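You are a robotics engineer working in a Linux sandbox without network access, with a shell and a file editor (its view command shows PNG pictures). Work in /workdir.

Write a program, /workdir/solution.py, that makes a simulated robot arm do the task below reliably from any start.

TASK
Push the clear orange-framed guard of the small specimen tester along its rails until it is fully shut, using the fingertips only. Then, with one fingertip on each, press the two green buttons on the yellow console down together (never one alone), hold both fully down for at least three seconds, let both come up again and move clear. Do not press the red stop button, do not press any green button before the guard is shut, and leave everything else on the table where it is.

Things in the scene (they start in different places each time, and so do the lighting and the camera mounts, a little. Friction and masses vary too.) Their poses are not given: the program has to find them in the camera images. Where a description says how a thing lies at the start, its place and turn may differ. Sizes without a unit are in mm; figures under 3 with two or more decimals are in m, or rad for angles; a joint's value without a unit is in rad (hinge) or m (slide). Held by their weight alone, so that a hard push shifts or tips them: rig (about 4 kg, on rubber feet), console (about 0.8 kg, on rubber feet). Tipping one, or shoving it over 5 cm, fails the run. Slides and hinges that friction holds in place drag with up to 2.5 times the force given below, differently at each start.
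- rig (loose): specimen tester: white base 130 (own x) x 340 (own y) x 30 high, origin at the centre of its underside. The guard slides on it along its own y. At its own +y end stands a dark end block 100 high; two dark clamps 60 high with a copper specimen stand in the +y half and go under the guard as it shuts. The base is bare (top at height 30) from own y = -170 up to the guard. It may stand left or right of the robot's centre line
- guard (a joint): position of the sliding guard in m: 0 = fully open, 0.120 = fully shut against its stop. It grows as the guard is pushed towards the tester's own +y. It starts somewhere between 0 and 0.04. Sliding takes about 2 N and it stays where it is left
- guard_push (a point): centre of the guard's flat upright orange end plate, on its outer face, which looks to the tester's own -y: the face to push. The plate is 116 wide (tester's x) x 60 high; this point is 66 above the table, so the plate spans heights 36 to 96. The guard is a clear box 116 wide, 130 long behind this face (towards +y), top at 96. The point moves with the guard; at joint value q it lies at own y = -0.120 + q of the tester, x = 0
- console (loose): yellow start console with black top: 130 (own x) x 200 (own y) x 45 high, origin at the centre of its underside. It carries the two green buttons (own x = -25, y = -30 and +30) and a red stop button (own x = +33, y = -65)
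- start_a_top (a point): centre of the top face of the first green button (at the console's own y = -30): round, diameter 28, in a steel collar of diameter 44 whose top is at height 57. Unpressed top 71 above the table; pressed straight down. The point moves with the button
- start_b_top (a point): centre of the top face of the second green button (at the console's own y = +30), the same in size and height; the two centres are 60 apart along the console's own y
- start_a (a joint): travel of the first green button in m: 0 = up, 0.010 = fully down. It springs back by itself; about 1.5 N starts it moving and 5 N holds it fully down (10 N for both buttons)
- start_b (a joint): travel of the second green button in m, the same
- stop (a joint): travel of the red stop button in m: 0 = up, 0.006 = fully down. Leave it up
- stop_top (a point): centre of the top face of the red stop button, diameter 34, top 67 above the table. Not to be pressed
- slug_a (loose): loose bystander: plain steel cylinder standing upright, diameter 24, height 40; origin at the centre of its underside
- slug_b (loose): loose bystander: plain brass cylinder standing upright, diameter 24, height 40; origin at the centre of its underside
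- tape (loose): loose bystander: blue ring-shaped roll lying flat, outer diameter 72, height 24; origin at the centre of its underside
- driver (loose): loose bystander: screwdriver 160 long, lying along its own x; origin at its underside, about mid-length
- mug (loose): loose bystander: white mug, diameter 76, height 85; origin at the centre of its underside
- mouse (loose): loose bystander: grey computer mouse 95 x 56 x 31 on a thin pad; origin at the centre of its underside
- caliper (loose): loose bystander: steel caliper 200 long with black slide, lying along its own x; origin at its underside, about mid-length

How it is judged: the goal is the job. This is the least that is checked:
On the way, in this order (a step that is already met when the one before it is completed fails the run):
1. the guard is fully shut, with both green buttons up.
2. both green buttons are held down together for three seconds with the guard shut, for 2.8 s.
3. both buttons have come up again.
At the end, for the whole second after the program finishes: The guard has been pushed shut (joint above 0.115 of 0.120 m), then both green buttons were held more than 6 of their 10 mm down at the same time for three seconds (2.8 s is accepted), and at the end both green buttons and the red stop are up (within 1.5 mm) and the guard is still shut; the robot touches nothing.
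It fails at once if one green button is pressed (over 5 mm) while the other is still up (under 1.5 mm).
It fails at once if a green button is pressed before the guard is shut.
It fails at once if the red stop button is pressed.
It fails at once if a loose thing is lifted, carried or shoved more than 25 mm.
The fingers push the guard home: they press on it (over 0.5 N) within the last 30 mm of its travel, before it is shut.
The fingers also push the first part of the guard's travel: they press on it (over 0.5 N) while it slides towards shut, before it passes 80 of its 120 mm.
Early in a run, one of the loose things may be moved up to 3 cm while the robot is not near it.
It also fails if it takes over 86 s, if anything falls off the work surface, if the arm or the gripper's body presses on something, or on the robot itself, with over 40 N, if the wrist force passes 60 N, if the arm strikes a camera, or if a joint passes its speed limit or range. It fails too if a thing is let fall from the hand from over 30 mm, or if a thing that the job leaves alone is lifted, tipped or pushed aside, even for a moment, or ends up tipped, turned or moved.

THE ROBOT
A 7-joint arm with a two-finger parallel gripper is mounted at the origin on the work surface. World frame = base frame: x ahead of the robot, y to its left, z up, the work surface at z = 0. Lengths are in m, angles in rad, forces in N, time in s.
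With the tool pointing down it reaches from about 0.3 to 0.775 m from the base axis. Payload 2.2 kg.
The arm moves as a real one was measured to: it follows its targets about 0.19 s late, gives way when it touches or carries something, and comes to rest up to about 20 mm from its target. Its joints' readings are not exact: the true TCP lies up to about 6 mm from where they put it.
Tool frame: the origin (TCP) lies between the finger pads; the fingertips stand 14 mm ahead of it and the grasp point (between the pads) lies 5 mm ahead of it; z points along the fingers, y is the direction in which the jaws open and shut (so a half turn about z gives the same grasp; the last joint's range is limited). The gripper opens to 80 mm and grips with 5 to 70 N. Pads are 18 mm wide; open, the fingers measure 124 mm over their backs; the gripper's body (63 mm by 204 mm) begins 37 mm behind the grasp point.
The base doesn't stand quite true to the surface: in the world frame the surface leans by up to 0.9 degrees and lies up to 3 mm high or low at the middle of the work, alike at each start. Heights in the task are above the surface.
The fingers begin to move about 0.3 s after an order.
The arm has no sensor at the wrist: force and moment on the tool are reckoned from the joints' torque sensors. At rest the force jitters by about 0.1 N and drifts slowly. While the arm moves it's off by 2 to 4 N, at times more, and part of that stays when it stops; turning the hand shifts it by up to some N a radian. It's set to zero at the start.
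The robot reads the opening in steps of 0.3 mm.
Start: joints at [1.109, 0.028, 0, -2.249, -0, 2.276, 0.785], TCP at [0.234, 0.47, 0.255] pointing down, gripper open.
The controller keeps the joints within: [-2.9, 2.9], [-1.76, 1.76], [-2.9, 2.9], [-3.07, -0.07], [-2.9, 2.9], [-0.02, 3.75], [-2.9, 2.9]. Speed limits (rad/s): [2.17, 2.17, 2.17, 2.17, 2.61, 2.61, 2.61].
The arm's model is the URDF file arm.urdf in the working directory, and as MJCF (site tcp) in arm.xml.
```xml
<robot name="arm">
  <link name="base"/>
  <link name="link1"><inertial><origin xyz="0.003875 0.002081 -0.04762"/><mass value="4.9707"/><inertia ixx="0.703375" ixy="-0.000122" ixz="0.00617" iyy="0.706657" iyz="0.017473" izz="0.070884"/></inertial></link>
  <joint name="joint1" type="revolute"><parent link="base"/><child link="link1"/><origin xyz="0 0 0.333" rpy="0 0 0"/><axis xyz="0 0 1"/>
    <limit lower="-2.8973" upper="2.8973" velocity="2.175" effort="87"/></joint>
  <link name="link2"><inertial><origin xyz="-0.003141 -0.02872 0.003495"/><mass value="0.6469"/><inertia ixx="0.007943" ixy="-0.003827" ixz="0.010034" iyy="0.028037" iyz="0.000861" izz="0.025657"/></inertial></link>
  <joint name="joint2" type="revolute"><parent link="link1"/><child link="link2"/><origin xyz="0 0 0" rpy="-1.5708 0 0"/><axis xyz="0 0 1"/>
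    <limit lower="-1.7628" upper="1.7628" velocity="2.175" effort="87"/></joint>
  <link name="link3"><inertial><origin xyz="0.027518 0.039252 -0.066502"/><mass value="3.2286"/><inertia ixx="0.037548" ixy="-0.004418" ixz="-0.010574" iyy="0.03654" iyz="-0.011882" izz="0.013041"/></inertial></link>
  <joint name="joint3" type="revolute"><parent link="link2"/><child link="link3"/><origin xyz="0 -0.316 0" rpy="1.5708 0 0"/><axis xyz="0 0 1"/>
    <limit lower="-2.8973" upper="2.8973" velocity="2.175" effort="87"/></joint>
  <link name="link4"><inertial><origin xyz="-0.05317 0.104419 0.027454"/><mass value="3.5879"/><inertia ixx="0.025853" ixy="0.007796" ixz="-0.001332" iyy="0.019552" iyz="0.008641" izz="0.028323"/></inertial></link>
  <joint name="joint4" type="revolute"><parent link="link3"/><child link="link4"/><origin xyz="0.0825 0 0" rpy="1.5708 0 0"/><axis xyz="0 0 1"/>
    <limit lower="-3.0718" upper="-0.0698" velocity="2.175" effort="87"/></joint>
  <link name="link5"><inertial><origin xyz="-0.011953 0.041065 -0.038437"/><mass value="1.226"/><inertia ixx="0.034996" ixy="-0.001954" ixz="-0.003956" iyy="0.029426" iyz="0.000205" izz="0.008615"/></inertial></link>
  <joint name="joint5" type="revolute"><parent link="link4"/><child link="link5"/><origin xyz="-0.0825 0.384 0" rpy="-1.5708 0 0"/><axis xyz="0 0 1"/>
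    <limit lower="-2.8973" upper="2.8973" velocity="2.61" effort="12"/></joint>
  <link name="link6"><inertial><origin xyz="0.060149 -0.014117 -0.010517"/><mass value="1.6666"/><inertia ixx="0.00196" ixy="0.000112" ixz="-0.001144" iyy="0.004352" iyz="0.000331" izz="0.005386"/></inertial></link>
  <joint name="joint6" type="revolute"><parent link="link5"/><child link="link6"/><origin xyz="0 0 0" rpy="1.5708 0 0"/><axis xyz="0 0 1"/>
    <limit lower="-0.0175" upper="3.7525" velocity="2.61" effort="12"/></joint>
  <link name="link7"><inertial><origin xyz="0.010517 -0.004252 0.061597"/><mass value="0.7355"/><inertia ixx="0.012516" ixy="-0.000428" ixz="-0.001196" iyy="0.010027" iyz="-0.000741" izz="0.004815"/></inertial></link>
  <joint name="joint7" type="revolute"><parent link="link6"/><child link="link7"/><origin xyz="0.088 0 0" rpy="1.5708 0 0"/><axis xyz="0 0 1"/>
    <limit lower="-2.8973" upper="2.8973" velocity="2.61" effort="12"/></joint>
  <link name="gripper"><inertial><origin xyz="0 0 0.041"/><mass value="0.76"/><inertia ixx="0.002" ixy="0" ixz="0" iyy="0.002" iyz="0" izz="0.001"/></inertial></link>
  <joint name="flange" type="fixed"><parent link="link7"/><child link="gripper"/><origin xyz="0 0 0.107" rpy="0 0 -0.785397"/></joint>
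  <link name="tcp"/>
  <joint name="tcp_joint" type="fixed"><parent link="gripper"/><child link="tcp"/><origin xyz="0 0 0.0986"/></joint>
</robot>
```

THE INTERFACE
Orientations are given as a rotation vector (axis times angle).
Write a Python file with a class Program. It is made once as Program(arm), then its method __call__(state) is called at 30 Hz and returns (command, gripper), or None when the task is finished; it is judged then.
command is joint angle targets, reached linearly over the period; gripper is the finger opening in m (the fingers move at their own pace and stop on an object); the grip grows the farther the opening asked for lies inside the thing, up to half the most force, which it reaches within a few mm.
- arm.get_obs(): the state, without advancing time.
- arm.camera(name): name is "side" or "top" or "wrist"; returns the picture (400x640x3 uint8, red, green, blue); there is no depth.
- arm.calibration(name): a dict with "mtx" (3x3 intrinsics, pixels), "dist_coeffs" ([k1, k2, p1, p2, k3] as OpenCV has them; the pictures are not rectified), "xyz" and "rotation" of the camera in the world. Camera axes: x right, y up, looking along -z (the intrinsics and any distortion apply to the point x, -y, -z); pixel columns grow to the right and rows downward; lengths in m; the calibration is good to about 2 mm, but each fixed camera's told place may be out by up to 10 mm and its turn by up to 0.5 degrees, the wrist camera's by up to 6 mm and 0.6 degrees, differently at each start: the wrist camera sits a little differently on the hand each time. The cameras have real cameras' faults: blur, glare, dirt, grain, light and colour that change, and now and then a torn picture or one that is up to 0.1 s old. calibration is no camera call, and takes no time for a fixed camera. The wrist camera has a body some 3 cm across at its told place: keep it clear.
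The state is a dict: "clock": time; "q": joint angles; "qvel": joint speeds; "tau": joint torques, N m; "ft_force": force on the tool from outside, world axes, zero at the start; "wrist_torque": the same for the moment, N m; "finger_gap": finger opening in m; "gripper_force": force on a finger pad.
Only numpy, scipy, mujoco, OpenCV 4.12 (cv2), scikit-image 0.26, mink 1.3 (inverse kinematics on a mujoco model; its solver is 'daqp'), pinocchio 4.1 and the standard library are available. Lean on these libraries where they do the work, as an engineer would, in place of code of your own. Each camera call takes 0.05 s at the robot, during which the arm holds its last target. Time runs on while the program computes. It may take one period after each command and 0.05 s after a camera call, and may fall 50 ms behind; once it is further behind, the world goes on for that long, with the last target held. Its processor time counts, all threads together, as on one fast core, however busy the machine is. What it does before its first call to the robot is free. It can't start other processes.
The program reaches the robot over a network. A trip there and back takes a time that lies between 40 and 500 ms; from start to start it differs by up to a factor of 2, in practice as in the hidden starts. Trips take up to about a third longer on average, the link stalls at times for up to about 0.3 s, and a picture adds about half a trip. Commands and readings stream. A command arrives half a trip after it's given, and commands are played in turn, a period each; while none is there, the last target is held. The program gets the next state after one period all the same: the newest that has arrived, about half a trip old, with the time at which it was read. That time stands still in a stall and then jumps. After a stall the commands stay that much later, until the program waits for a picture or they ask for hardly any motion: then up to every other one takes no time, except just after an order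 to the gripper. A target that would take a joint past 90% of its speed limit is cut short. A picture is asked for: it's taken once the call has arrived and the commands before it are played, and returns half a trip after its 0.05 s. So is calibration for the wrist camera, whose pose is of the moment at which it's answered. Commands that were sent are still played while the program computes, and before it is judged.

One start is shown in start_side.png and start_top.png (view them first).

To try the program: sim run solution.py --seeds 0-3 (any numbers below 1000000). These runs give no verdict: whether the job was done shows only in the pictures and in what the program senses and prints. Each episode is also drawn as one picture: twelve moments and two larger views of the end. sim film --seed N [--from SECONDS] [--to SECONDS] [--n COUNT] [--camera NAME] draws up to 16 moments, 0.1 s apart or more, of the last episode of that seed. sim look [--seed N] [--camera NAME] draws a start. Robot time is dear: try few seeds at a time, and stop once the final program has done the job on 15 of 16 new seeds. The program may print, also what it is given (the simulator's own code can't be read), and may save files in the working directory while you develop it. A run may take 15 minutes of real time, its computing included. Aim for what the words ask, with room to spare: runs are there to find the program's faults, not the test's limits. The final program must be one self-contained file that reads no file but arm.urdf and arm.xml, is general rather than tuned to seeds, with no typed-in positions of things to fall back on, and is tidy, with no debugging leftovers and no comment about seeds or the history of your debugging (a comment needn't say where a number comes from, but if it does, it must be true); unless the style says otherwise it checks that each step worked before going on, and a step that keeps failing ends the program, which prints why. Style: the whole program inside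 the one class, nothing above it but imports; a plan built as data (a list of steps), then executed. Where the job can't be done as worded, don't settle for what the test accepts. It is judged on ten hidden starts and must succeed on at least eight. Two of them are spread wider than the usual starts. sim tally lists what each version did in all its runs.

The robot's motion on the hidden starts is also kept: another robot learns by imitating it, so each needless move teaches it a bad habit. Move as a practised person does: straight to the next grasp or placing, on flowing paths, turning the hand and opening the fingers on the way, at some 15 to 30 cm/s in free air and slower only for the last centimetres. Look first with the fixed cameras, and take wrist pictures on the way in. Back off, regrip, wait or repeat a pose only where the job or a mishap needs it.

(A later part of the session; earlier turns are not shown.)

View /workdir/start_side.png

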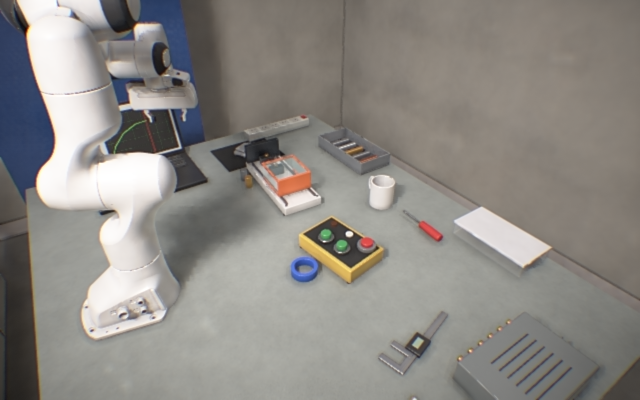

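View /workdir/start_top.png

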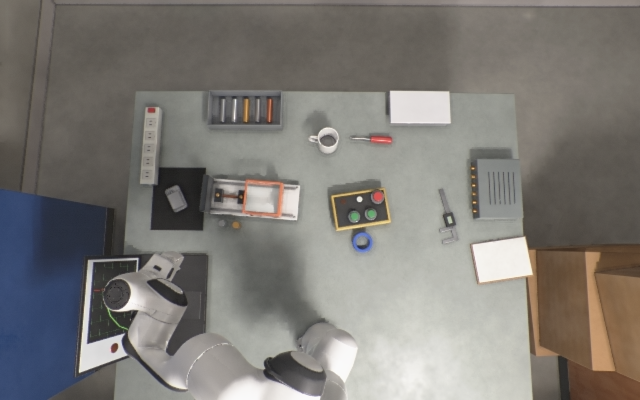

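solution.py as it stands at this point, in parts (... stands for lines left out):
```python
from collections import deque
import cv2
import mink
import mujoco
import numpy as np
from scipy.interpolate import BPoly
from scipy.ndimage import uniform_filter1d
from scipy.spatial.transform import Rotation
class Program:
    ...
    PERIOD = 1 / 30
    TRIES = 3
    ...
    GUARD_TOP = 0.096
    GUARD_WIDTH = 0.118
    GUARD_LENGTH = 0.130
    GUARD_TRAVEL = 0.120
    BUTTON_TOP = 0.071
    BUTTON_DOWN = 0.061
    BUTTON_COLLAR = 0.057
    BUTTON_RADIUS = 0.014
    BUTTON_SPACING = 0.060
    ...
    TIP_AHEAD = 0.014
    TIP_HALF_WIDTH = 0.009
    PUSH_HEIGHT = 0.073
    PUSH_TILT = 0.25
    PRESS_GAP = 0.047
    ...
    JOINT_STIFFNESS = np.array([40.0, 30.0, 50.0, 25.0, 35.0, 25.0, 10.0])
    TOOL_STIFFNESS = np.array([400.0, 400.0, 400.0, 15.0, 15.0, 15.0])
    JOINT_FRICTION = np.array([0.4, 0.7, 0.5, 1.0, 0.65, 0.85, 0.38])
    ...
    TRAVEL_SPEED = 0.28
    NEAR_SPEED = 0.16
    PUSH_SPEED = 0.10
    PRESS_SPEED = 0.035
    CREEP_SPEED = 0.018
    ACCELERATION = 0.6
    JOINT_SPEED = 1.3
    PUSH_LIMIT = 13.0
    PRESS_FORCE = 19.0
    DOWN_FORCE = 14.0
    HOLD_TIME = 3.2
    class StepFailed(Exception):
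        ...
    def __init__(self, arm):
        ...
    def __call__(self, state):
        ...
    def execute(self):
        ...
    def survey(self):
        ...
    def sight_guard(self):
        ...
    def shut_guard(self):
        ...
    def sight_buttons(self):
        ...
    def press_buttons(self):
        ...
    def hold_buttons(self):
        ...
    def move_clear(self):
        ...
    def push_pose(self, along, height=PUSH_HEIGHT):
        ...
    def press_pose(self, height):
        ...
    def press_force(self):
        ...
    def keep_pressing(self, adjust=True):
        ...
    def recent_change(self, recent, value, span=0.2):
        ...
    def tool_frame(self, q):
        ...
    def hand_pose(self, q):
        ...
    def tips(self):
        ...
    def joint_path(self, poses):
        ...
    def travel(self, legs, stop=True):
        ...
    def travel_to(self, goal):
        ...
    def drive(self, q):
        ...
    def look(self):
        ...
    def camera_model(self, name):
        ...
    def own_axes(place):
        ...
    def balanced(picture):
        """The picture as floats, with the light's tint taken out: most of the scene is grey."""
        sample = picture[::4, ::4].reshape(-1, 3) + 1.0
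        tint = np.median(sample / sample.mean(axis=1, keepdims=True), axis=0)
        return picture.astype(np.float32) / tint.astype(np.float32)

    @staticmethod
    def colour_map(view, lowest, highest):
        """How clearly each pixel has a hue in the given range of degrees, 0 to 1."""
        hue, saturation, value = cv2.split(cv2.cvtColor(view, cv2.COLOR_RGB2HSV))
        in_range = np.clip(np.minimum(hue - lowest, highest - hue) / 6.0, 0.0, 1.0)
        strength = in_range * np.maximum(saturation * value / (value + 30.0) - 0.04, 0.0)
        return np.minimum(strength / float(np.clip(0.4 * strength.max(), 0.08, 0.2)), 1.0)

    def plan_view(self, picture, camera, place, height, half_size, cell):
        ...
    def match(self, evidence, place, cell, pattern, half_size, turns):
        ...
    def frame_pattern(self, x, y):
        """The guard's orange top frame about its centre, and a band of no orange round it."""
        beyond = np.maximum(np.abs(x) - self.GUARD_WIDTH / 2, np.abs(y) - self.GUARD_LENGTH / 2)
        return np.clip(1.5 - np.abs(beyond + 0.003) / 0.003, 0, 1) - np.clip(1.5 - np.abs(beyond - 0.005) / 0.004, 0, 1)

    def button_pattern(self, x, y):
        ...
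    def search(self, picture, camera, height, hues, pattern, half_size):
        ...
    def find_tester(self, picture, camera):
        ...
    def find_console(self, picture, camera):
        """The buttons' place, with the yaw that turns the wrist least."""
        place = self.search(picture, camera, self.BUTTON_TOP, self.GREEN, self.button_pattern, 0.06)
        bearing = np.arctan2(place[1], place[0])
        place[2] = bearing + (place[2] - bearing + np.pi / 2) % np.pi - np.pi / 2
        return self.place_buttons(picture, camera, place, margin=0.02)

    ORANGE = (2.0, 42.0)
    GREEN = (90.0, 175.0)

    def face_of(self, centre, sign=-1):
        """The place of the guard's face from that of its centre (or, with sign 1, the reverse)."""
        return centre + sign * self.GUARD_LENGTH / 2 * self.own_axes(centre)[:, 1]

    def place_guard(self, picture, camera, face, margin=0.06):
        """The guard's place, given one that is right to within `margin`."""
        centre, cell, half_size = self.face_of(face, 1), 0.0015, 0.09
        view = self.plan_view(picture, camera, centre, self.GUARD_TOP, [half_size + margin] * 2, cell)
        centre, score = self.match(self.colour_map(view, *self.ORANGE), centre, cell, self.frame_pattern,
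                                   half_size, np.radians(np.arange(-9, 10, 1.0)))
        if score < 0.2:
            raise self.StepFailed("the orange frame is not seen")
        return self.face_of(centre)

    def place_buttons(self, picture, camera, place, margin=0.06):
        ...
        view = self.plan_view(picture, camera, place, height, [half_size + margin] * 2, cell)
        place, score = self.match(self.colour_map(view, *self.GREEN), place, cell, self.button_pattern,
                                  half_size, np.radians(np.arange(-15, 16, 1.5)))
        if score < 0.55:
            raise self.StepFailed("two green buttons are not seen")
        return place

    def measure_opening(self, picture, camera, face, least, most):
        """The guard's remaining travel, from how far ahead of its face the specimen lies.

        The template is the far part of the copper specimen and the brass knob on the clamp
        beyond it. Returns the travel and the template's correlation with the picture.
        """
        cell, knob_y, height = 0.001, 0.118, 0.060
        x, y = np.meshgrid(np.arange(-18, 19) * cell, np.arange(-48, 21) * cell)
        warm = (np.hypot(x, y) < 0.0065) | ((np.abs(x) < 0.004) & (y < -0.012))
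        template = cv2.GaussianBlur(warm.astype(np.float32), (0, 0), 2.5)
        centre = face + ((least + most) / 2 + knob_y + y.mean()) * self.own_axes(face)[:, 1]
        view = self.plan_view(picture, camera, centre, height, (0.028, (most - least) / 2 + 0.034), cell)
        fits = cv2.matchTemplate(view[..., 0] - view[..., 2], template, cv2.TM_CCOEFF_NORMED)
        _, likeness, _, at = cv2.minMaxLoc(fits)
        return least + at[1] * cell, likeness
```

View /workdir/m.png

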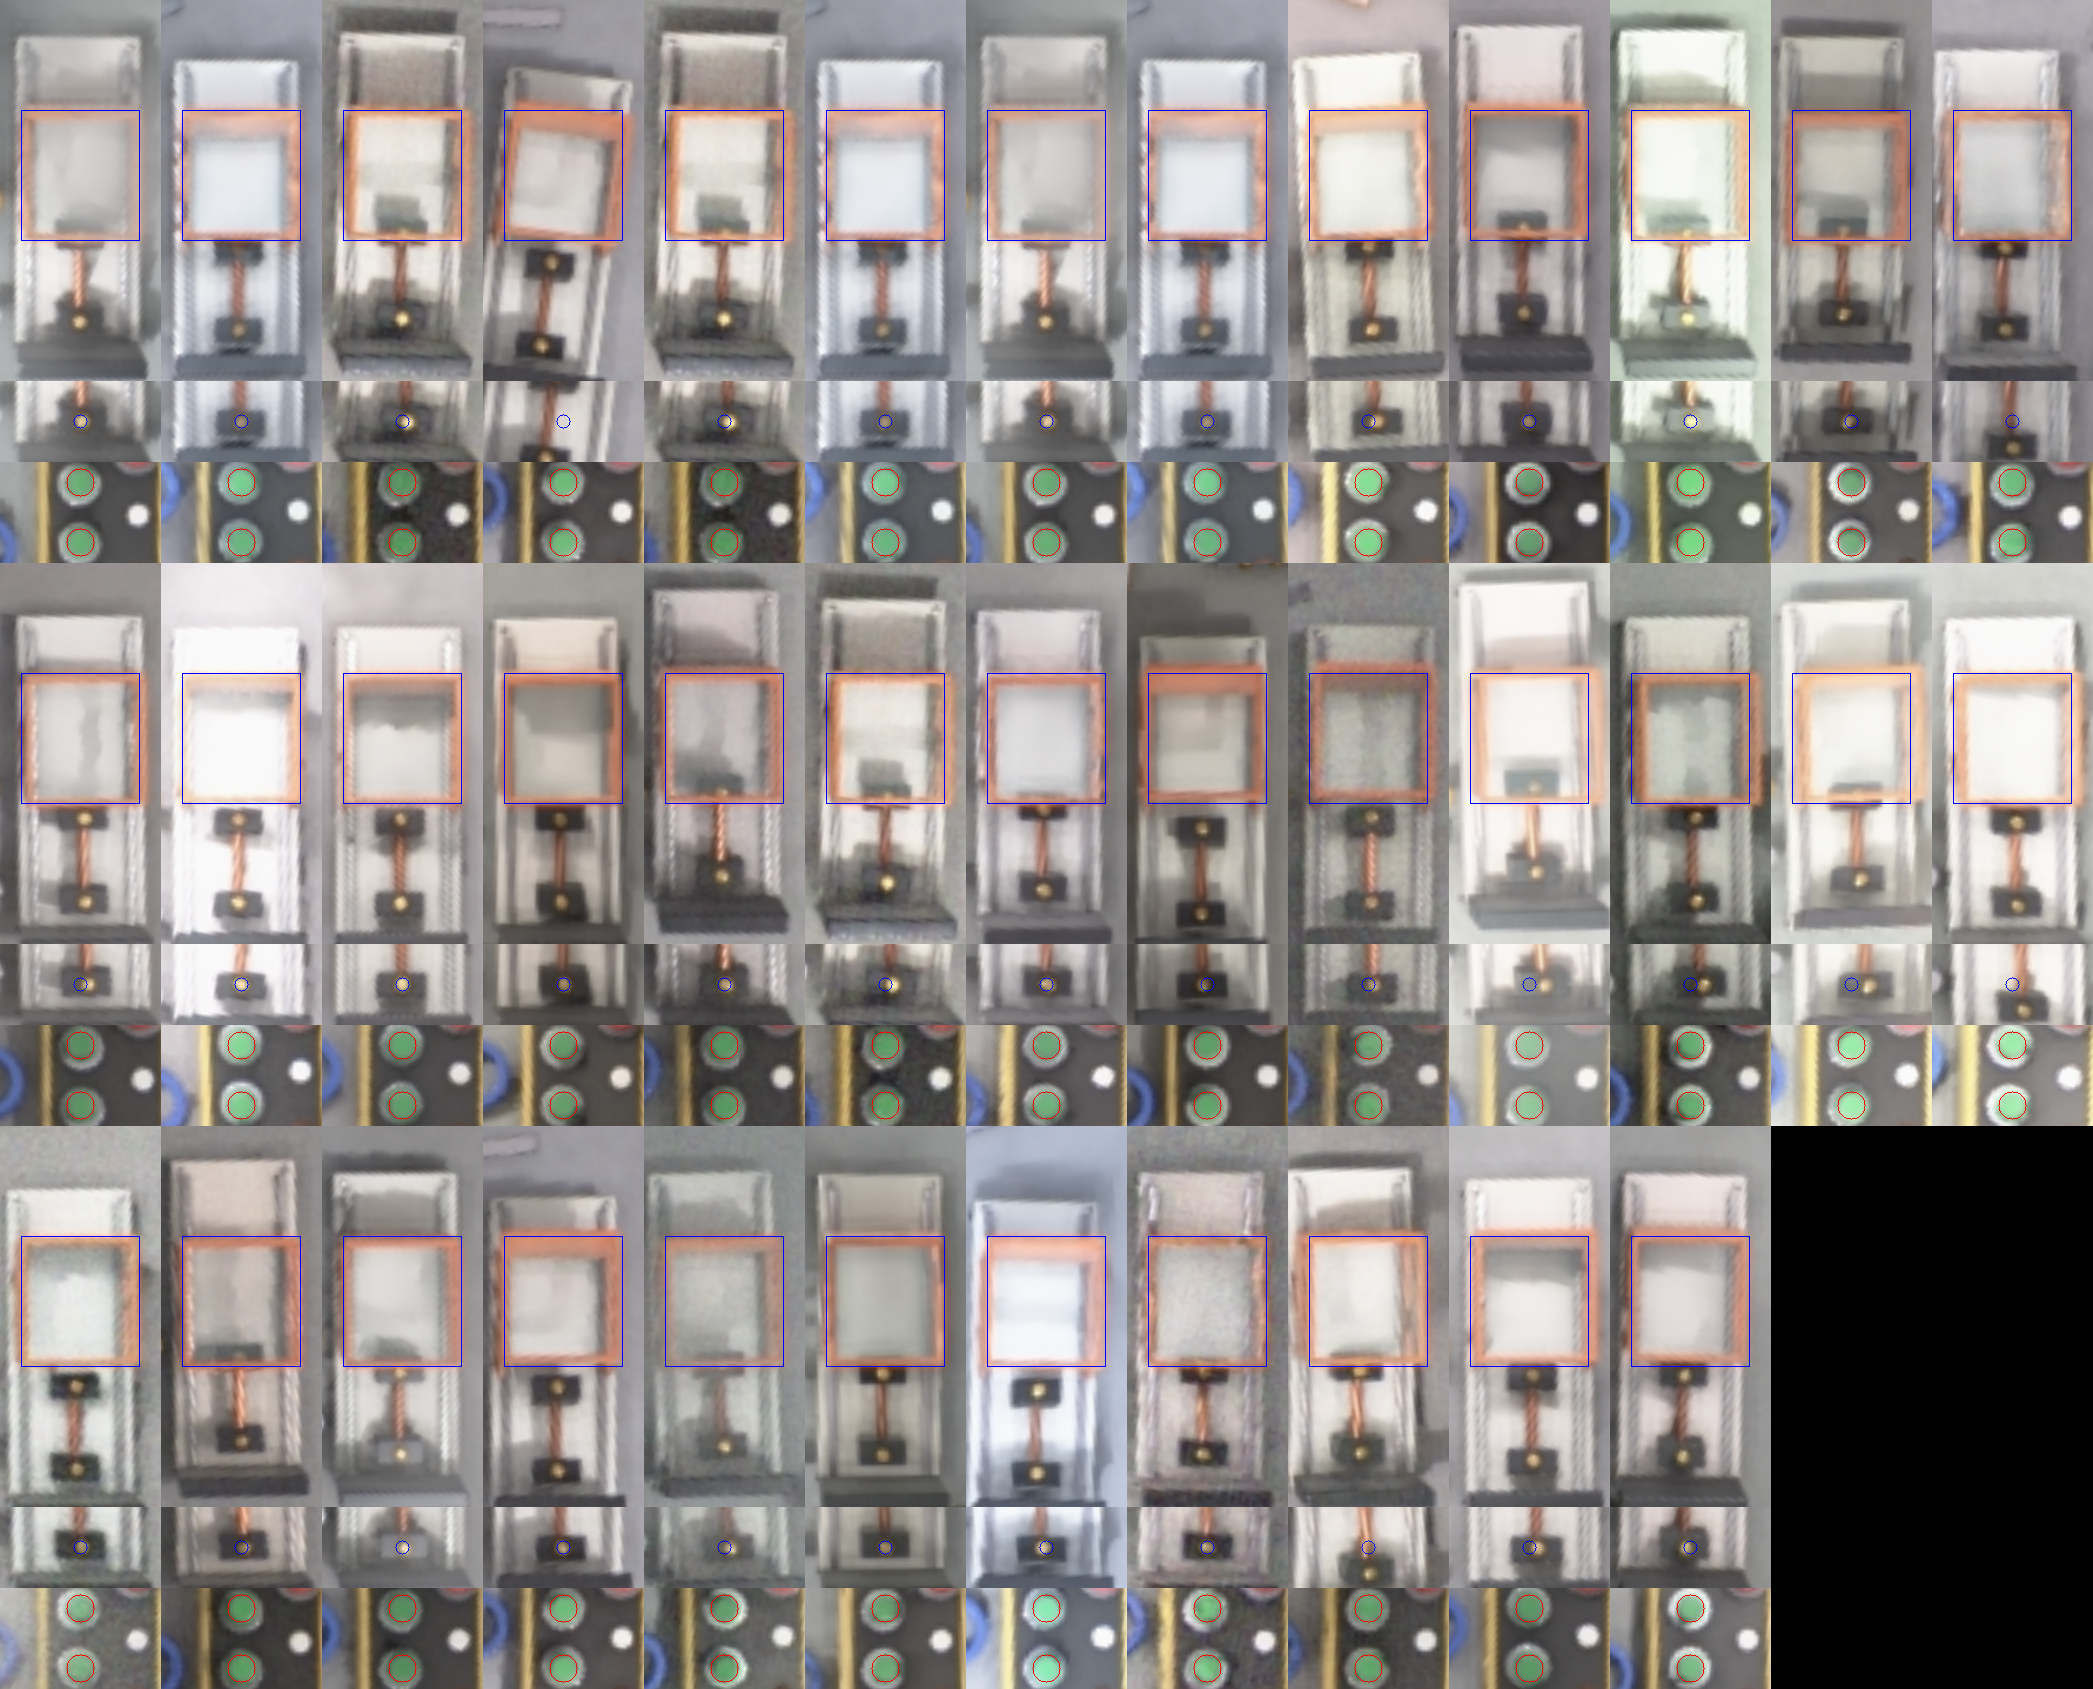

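```bash
cd /workdir; python - <<'E'
s=open('solution.py').read()
i=s.index('    def measure_opening')
s=s[:i]+'''    def measure_opening(self, picture, camera, face, least, most):
        """The guard's remaining travel, from how far ahead of its face the far clamp stands.

        Matched are the warm colour of the specimen and of the clamp's brass knob, and the
        darkness of the clamp round that knob. Returns the travel and the correlation.
        """
        cell, knob_y, height = 0.001, 0.118, 0.060
        x, y = np.meshgrid(np.arange(-28, 29) * cell, np.arange(-48, 17) * cell)
        knob = np.hypot(x, y) < 0.0065
        warm = knob | ((np.abs(x) < 0.004) & (y < -0.012))
        light = knob | (np.abs(x) > 0.024) | (y < -0.012)
        centre = face + ((least + most) / 2 + knob_y + y.mean()) * self.own_axes(face)[:, 1]
        view = self.plan_view(picture, camera, centre, height, (0.046, (most - least) / 2 + 0.032), cell)
        red, blue = view[..., 0].copy(), view[..., 2]
        fits = sum(share * cv2.matchTemplate(evidence, cv2.GaussianBlur(np.float32(shape), (0, 0), 2.5),
                                             cv2.TM_CCOEFF_NORMED)
                   for share, evidence, shape in ((0.65, red - blue, warm), (0.35, red, light)))
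        _, likeness, _, at = cv2.minMaxLoc(fits)
        return least + at[1] * cell, likeness
'''
s=s.replace('''        return np.minimum(strength / float(np.clip(0.4 * strength.max(), 0.08, 0.2)), 1.0)
''','''        return np.minimum(strength / float(np.clip(0.8 * strength.max(), 0.1, full)), 1.0)
''').replace("view, lowest, highest)","view, lowest, highest, full)").replace("(2.0, 42.0)","(2.0, 42.0, 0.6)").replace("(90.0, 175.0)","(90.0, 175.0, 0.15)")
s=s.replace('''        return np.clip(1.5 - np.abs(beyond + 0.003) / 0.003, 0, 1) - np.clip(1.5 - np.abs(beyond - 0.005) / 0.004, 0, 1)
''','''        return np.interp(beyond, [-0.016, -0.012, -0.007, -0.005, -0.001, 0.001, 0.007, 0.011],
                         [0.0, -0.4, -0.4, 1.0, 1.0, -1.0, -1.0, 0.0])
''').replace("if score < 0.2:","if score < 0.1:")
open('solution.py','w').write(s)
E
python vis.py
```

View /workdir/m.png

```text
.518_0.172.pkl [ 0.492  0.113 -0.401] r 0.505 0.101 [ 0.486 -0.161  0.079] [0.31, 0.48, 0.9, 0.91] [0.85, 0.28, 0.4, 0.03] 0.08
    [ 0.486  0.104 -0.367] [0.47] 0.029838244000000014
    [ 0.525  0.196 -0.367] [0.53] (0.0, 0.6769592761993408)
    [ 0.473 -0.166  0.079] [0.9] 0.011260187999999838
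    [ 0.477 -0.167  0.052] [0.63] 0.011147948000000074
566_-0.268.pkl [ 0.592 -0.328  0.436] r 0.676 0.094 [0.477 0.183 0.105] [0.53, 0.54, 0.83, 0.86] [0.9, 0.34, 0.35, 0.19] 0.07
    [ 0.596 -0.354  0.454] [0.42] 0.028060951999999917
    [ 0.551 -0.258  0.454] [0.44] (-0.003, 0.7788997292518616)
    [0.484 0.173 0.105] [0.98] 0.010786207999999853
    [0.483 0.173 0.105] [0.93] 0.01080083799999998
.566_0.160.pkl [ 0.561  0.092 -0.087] r 0.568 0.074 [ 0.637 -0.177 -0.209] [0.42, 0.47, 0.82, 0.82] [0.82, 0.39, 0.42, 0.18] 0.07
    [ 0.553  0.085 -0.105] [0.52] 0.027421032000000123
    [ 0.564  0.178 -0.087] [0.55] (-0.001, 0.6745058298110962)
    [ 0.618 -0.178 -0.209] [0.95] 0.010638767999999965
    [ 0.616 -0.176 -0.236] [0.9] 0.010563636999999959
9213994978.pkl [ 0.589 -0.382  0.192] r 0.702 0.112 [ 0.486  0.116 -0.131] [0.48, 0.48, 0.91, 0.92] [0.89, 0.1, 0.27, 0.16] 0.07
9213994995.pkl [ 0.561  0.092 -0.087] r 0.568 0.074 [ 0.637 -0.177 -0.209] [0.42, 0.47, 0.82, 0.82] [0.82, 0.39, 0.42, 0.18] 0.07
9213995065.pkl [ 0.592 -0.328  0.436] r 0.676 0.094 [0.477 0.183 0.105] [0.53, 0.54, 0.83, 0.86] [0.9, 0.34, 0.35, 0.19] 0.08
9213996116.pkl [ 0.492  0.113 -0.401] r 0.505 0.101 [ 0.486 -0.161  0.079] [0.31, 0.48, 0.9, 0.91] [0.85, 0.28, 0.4, 0.03] 0.07
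ics/look_1.png [ 0.603 -0.332  0.454] r 0.688 0.094 [0.477 0.176 0.131] [0.49, 0.55, 0.86, 0.87] [0.9, 0.37, 0.35, 0.21] 0.07
cs/look_10.png [ 0.406 -0.402 -0.244] r 0.571 0.095 [ 0.545  0.089 -0.34 ] [0.39, 0.43, 0.83, 0.84] [0.89, 0.23, 0.24, 0.29] 0.07
cs/look_11.png [ 0.507  0.11  -0.192] r 0.519 0.094 [ 0.468 -0.202 -0.026] [0.47, 0.45, 0.91, 0.93] [0.87, 0.08, 0.38, 0.25] 0.07
cs/look_12.png [ 0.508  0.127 -0.244] r 0.524 0.078 [ 0.378 -0.212 -0.183] [0.49, 0.51, 0.82, 0.84] [0.76, 0.26, 0.31, 0.0] 0.08
cs/look_13.png [ 0.463 -0.218 -0.14 ] r 0.511 0.081 [ 0.498  0.257 -0.367] [0.52, 0.54, 0.87, 0.93] [0.87, 0.13, 0.31, 0.09] 0.07
cs/look_14.png [ 0.63   0.019 -0.175] r 0.630 0.104 [ 0.482 -0.278  0.079] [0.41, 0.39, 0.82, 0.83] [0.85, 0.29, 0.4, 0.19] 0.08
cs/look_15.png [ 0.443  0.034 -0.157] r 0.445 0.113 [ 0.348 -0.301  0.262] [0.47, 0.49, 0.88, 0.91] [0.86, 0.07, 0.43, 0.19] 0.07
cs/look_16.png [ 0.4   -0.236 -0.175] r 0.464 0.111 [ 0.421  0.316 -0.052] [0.31, 0.45, 0.89, 0.89] [0.93, 0.43, 0.3, 0.41] 0.08
cs/look_17.png [ 0.566 -0.224  0.489] r 0.609 0.107 [0.386 0.226 0.628] [0.46, 0.53, 0.83, 0.82] [0.92, 0.22, 0.3, 0.32] 0.08
cs/look_18.png [ 0.473  0.154 -0.035] r 0.497 0.117 [ 0.459 -0.142  0.236] [0.56, 0.58, 0.91, 0.93] [0.89, 0.27, 0.34, 0.19] 0.07
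cs/look_19.png [ 0.528  0.11  -0.297] r 0.540 0.074 [ 0.523 -0.223 -0.183] [0.47, 0.51, 0.82, 0.84] [0.82, 0.19, 0.42, 0.09] 0.07
ics/look_2.png [ 0.549  0.1   -0.122] r 0.558 0.074 [ 0.62  -0.165 -0.236] [0.41, 0.49, 0.84, 0.85] [0.81, 0.16, 0.42, 0.41] 0.08
cs/look_20.png [ 0.51   0.079 -0.122] r 0.516 0.103 [ 0.471 -0.155 -0.471] [0.46, 0.5, 0.92, 0.93] [0.9, -0.17, 0.37, 0.31] 0.08
cs/look_21.png [ 0.431 -0.437  0.052] r 0.613 0.12 [ 0.436  0.057 -0.052] [0.4, 0.44, 0.9, 0.91] [0.89, 0.05, 0.31, 0.22] 0.08
cs/look_22.png [ 0.63  -0.372  0.436] r 0.731 0.109 [0.536 0.164 0.131] [0.43, 0.46, 0.9, 0.91] [0.86, 0.1, 0.37, 0.29] 0.07
cs/look_23.png [0.653 0.127 0.07 ] r 0.665 0.089 [ 0.565 -0.208 -0.183] [0.37, 0.32, 0.8, 0.83] [0.81, 0.36, 0.25, 0.33] 0.08
cs/look_24.png [ 0.594 -0.    -0.332] r 0.594 0.113 [ 0.484 -0.264 -0.314] [0.38, 0.37, 0.88, 0.94] [0.84, 0.01, 0.39, 0.35] 0.07
cs/look_25.png [ 0.615 -0.304 -0.122] r 0.686 0.088 [0.618 0.229 0.393] [0.33, 0.35, 0.87, 0.9] [0.87, -0.08, 0.36, 0.14] 0.07
cs/look_26.png [ 0.576  0.052 -0.192] r 0.578 0.118 [ 0.562 -0.277 -0.393] [0.35, 0.42, 0.9, 0.91] [0.85, 0.23, 0.32, 0.34] 0.07
cs/look_27.png [ 0.522 -0.038 -0.297] r 0.524 0.119 [ 0.369 -0.242 -0.497] [0.49, 0.5, 0.87, 0.88] [0.88, 0.26, 0.35, 0.43] 0.07
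cs/look_28.png [0.456 0.069 0.192] r 0.461 0.088 [ 0.465 -0.214  0.052] [0.53, 0.53, 0.84, 0.84] [0.79, 0.1, 0.38, 0.02] 0.07
cs/look_29.png [ 0.506  0.054 -0.454] r 0.509 0.083 [ 0.431 -0.203 -0.602] [0.53, 0.57, 0.85, 0.87] [0.8, 0.25, 0.34, 0.36] 0.07
ics/look_3.png [ 0.592 -0.394  0.192] r 0.711 0.113 [ 0.5    0.106 -0.157] [0.47, 0.48, 0.9, 0.92] [0.89, 0.08, 0.27, 0.16] 0.07
cs/look_30.png [ 0.518 -0.2   -0.227] r 0.555 0.091 [ 0.576  0.242 -0.209] [0.34, 0.47, 0.91, 0.92] [0.81, 0.19, 0.39, 0.38] 0.07
ics/look_4.png [0.45  0.135 0.052] r 0.470 0.105 [ 0.51  -0.155  0.052] [0.42, 0.45, 0.93, 0.94] [0.84, 0.04, 0.38, 0.42] 0.07
ics/look_5.png [ 0.591 -0.323  0.122] r 0.674 0.113 [ 0.531  0.223 -0.131] [0.49, 0.5, 0.88, 0.91] [0.86, 0.07, 0.34, 0.2] 0.07
ics/look_6.png [ 0.503 -0.014 -0.157] r 0.504 0.102 [ 0.51  -0.298 -0.209] [0.42, 0.45, 0.91, 0.93] [0.88, 0.23, 0.4, 0.46] 0.07
ics/look_7.png [0.664 0.151 0.122] r 0.681 0.086 [ 0.542 -0.138 -0.052] [0.35, 0.34, 0.86, 0.88] [0.82, 0.35, 0.34, 0.4] 0.08
ics/look_8.png [ 0.416 -0.286 -0.297] r 0.505 0.108 [ 0.62   0.152 -0.471] [0.41, 0.46, 0.84, 0.88] [0.91, 0.23, 0.32, 0.28] 0.07
ics/look_9.png [ 0.504  0.157 -0.297] r 0.528 0.115 [ 0.505 -0.136 -0.105] [0.48, 0.5, 0.92, 0.94] [0.81, 0.11, 0.36, 0.43] 0.08
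```

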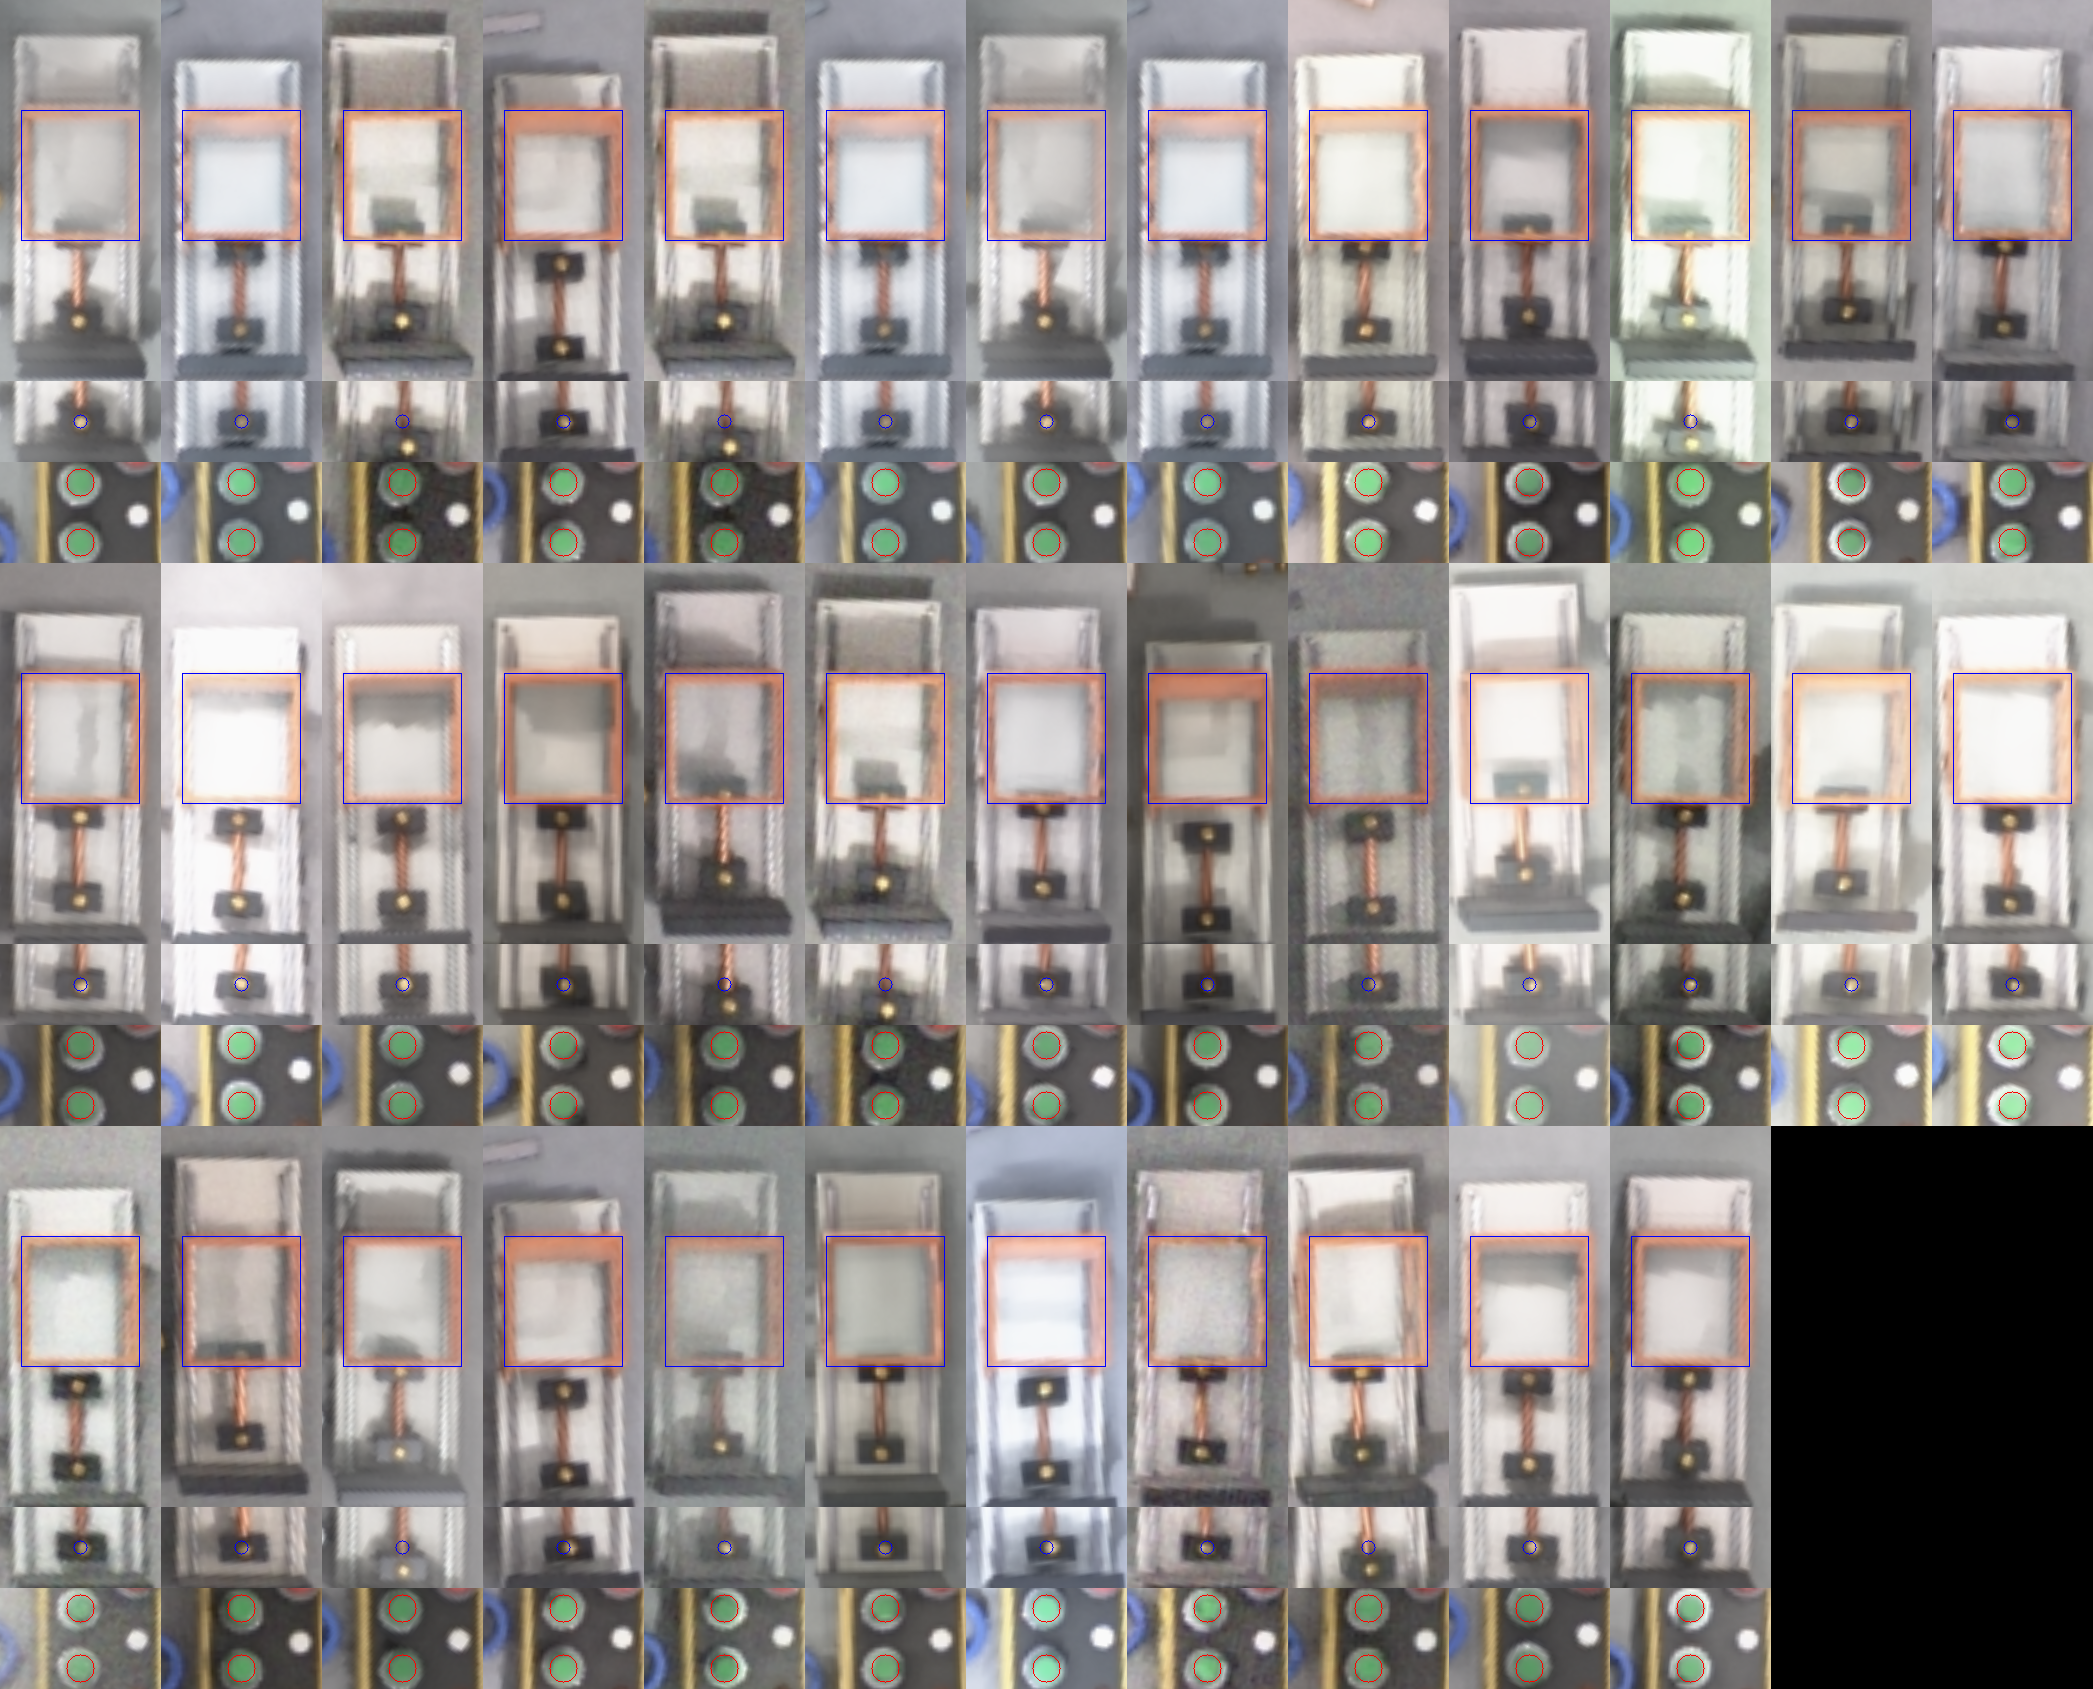

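```bash
cd /workdir; python - <<'E'
s=open('solution.py').read()
s=s.replace("np.arange(-48, 17) * cell","np.arange(-44, 37) * cell").replace("(most - least) / 2 + 0.032","(most - least) / 2 + 0.040")
s=s.replace("light = knob | (np.abs(x) > 0.024) | (y < -0.012)","light = knob | (y < -0.012)")
s=s.replace("red, blue = view[..., 0].copy(), view[..., 2]","red, green, blue = cv2.split(view)").replace("(0.65, red - blue, warm), (0.35, red, light)","(0.7, red + green - 2 * blue, warm), (0.3, red, light)")
open('solution.py','w').write(s)
E
python vis.py | cut -c1-140; python -c "
import cv2,numpy as np
m=cv2.imread('m.png');cv2.imwrite('m.png',np.vstack([m[381+563*i:462+563*i] for i in range(3)]))"
```

View /workdir/m.png

```text
.518_0.172.pkl [ 0.492  0.113 -0.401] r 0.505 0.101 [ 0.486 -0.161  0.079] [0.31, 0.48, 0.9, 0.91] [0.87, 0.29, 0.45, 0.07] 0.08
    [ 0.486  0.104 -0.367] [0.47] 0.029627023999999835
    [ 0.525  0.196 -0.367] [0.53] (-0.001, 0.7052366733551025)
    [ 0.473 -0.166  0.079] [0.9] 0.01073295799999996
    [ 0.477 -0.167  0.052] [0.63] 0.012262309999999887
566_-0.268.pkl [ 0.592 -0.328  0.436] r 0.676 0.094 [0.477 0.183 0.105] [0.53, 0.54, 0.83, 0.86] [0.88, 0.33, 0.42, 0.29] 0.08
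    [ 0.596 -0.354  0.454] [0.42] 0.029300203000000025
    [ 0.551 -0.258  0.454] [0.44] (-0.003, 0.7802300453186035)
    [0.484 0.173 0.105] [0.98] 0.010794087999999924
    [0.483 0.173 0.105] [0.93] 0.010990547000000017
.566_0.160.pkl [ 0.561  0.092 -0.087] r 0.568 0.098 [ 0.637 -0.177 -0.209] [0.42, 0.47, 0.82, 0.82] [0.79, 0.49, 0.43, 0.22] 0.07
    [ 0.553  0.085 -0.105] [0.52] 0.02884901399999995
    [ 0.564  0.178 -0.087] [0.55] (-0.003, 0.6722462773323059)
    [ 0.618 -0.178 -0.209] [0.95] 0.011391330000000144
    [ 0.616 -0.176 -0.236] [0.9] 0.01097738700000006
9213994978.pkl [ 0.589 -0.382  0.192] r 0.702 0.112 [ 0.486  0.116 -0.131] [0.48, 0.48, 0.91, 0.92] [0.87, 0.18, 0.28, 0.05] 0.07
9213994995.pkl [ 0.561  0.092 -0.087] r 0.568 0.098 [ 0.637 -0.177 -0.209] [0.42, 0.47, 0.82, 0.82] [0.79, 0.49, 0.43, 0.22] 0.08
9213995065.pkl [ 0.592 -0.328  0.436] r 0.676 0.094 [0.477 0.183 0.105] [0.53, 0.54, 0.83, 0.86] [0.88, 0.33, 0.42, 0.29] 0.08
9213996116.pkl [ 0.492  0.113 -0.401] r 0.505 0.101 [ 0.486 -0.161  0.079] [0.31, 0.48, 0.9, 0.91] [0.87, 0.29, 0.45, 0.07] 0.07
ics/look_1.png [ 0.603 -0.332  0.454] r 0.688 0.095 [0.477 0.176 0.131] [0.49, 0.55, 0.86, 0.87] [0.88, 0.32, 0.43, 0.31] 0.07
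cs/look_10.png [ 0.406 -0.402 -0.244] r 0.571 0.095 [ 0.545  0.089 -0.34 ] [0.39, 0.43, 0.83, 0.84] [0.83, 0.21, 0.25, 0.18] 0.07
cs/look_11.png [ 0.507  0.11  -0.192] r 0.519 0.095 [ 0.468 -0.202 -0.026] [0.47, 0.45, 0.91, 0.93] [0.84, 0.2, 0.43, 0.23] 0.07
cs/look_12.png [ 0.508  0.127 -0.244] r 0.524 0.1 [ 0.378 -0.212 -0.183] [0.49, 0.51, 0.82, 0.84] [0.78, 0.36, 0.16, 0.02] 0.08
cs/look_13.png [ 0.463 -0.218 -0.14 ] r 0.511 0.081 [ 0.498  0.257 -0.367] [0.52, 0.54, 0.87, 0.93] [0.86, 0.17, 0.39, 0.16] 0.07
cs/look_14.png [ 0.63   0.019 -0.175] r 0.630 0.104 [ 0.482 -0.278  0.079] [0.41, 0.39, 0.82, 0.83] [0.8, 0.3, 0.43, 0.19] 0.08
cs/look_15.png [ 0.443  0.034 -0.157] r 0.445 0.114 [ 0.348 -0.301  0.262] [0.47, 0.49, 0.88, 0.91] [0.85, 0.1, 0.52, 0.08] 0.07
cs/look_16.png [ 0.4   -0.236 -0.175] r 0.464 0.11 [ 0.421  0.316 -0.052] [0.31, 0.45, 0.89, 0.89] [0.9, 0.5, 0.37, 0.49] 0.07
cs/look_17.png [ 0.566 -0.224  0.489] r 0.609 0.107 [0.386 0.226 0.628] [0.46, 0.53, 0.83, 0.82] [0.9, 0.27, 0.39, 0.28] 0.07
cs/look_18.png [ 0.473  0.154 -0.035] r 0.497 0.118 [ 0.459 -0.142  0.236] [0.56, 0.58, 0.91, 0.93] [0.87, 0.33, 0.4, 0.21] 0.07
cs/look_19.png [ 0.528  0.11  -0.297] r 0.540 0.095 [ 0.523 -0.223 -0.183] [0.47, 0.51, 0.82, 0.84] [0.84, 0.1, 0.5, 0.19] 0.07
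ics/look_2.png [ 0.549  0.1   -0.122] r 0.558 0.099 [ 0.62  -0.165 -0.236] [0.41, 0.49, 0.84, 0.85] [0.78, 0.09, 0.45, 0.5] 0.07
cs/look_20.png [ 0.51   0.079 -0.122] r 0.516 0.103 [ 0.471 -0.155 -0.471] [0.46, 0.5, 0.92, 0.93] [0.88, -0.04, 0.39, 0.29] 0.07
cs/look_21.png [ 0.431 -0.437  0.052] r 0.613 0.12 [ 0.436  0.057 -0.052] [0.4, 0.44, 0.9, 0.91] [0.88, 0.11, 0.33, 0.21] 0.07
cs/look_22.png [ 0.63  -0.372  0.436] r 0.731 0.109 [0.536 0.164 0.131] [0.43, 0.46, 0.9, 0.91] [0.85, 0.12, 0.41, 0.15] 0.07
cs/look_23.png [0.653 0.127 0.07 ] r 0.665 0.089 [ 0.565 -0.208 -0.183] [0.37, 0.32, 0.8, 0.83] [0.81, 0.38, 0.13, 0.39] 0.07
cs/look_24.png [ 0.594 -0.    -0.332] r 0.594 0.114 [ 0.484 -0.264 -0.314] [0.38, 0.37, 0.88, 0.94] [0.82, 0.05, 0.42, 0.36] 0.08
cs/look_25.png [ 0.615 -0.304 -0.122] r 0.686 0.088 [0.618 0.229 0.393] [0.33, 0.35, 0.87, 0.9] [0.87, 0.05, 0.41, 0.2] 0.08
cs/look_26.png [ 0.576  0.052 -0.192] r 0.578 0.119 [ 0.562 -0.277 -0.393] [0.35, 0.42, 0.9, 0.91] [0.83, 0.26, 0.18, 0.41] 0.07
cs/look_27.png [ 0.522 -0.038 -0.297] r 0.524 0.12 [ 0.369 -0.242 -0.497] [0.49, 0.5, 0.87, 0.88] [0.84, 0.32, 0.33, 0.34] 0.08
cs/look_28.png [0.456 0.069 0.192] r 0.461 0.089 [ 0.465 -0.214  0.052] [0.53, 0.53, 0.84, 0.84] [0.77, 0.03, 0.45, 0.01] 0.07
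cs/look_29.png [ 0.506  0.054 -0.454] r 0.509 0.105 [ 0.431 -0.203 -0.602] [0.53, 0.57, 0.85, 0.87] [0.8, 0.28, 0.37, 0.31] 0.08
ics/look_3.png [ 0.592 -0.394  0.192] r 0.711 0.113 [ 0.5    0.106 -0.157] [0.47, 0.48, 0.9, 0.92] [0.88, 0.13, 0.28, 0.05] 0.07
cs/look_30.png [ 0.518 -0.2   -0.227] r 0.555 0.091 [ 0.576  0.242 -0.209] [0.34, 0.47, 0.91, 0.92] [0.78, 0.18, 0.43, 0.44] 0.08
ics/look_4.png [0.45  0.135 0.052] r 0.470 0.106 [ 0.51  -0.155  0.052] [0.42, 0.45, 0.93, 0.94] [0.8, 0.12, 0.42, 0.35] 0.07
ics/look_5.png [ 0.591 -0.323  0.122] r 0.674 0.113 [ 0.531  0.223 -0.131] [0.49, 0.5, 0.88, 0.91] [0.84, 0.26, 0.38, 0.3] 0.07
ics/look_6.png [ 0.503 -0.014 -0.157] r 0.504 0.102 [ 0.51  -0.298 -0.209] [0.42, 0.45, 0.91, 0.93] [0.84, 0.2, 0.44, 0.41] 0.07
ics/look_7.png [0.664 0.151 0.122] r 0.681 0.106 [ 0.542 -0.138 -0.052] [0.35, 0.34, 0.86, 0.88] [0.83, 0.37, 0.37, 0.43] 0.08
ics/look_8.png [ 0.416 -0.286 -0.297] r 0.505 0.107 [ 0.62   0.152 -0.471] [0.41, 0.46, 0.84, 0.88] [0.89, 0.23, 0.42, 0.23] 0.07
ics/look_9.png [ 0.504  0.157 -0.297] r 0.528 0.115 [ 0.505 -0.136 -0.105] [0.48, 0.5, 0.92, 0.94] [0.81, 0.12, 0.41, 0.44] 0.08
```

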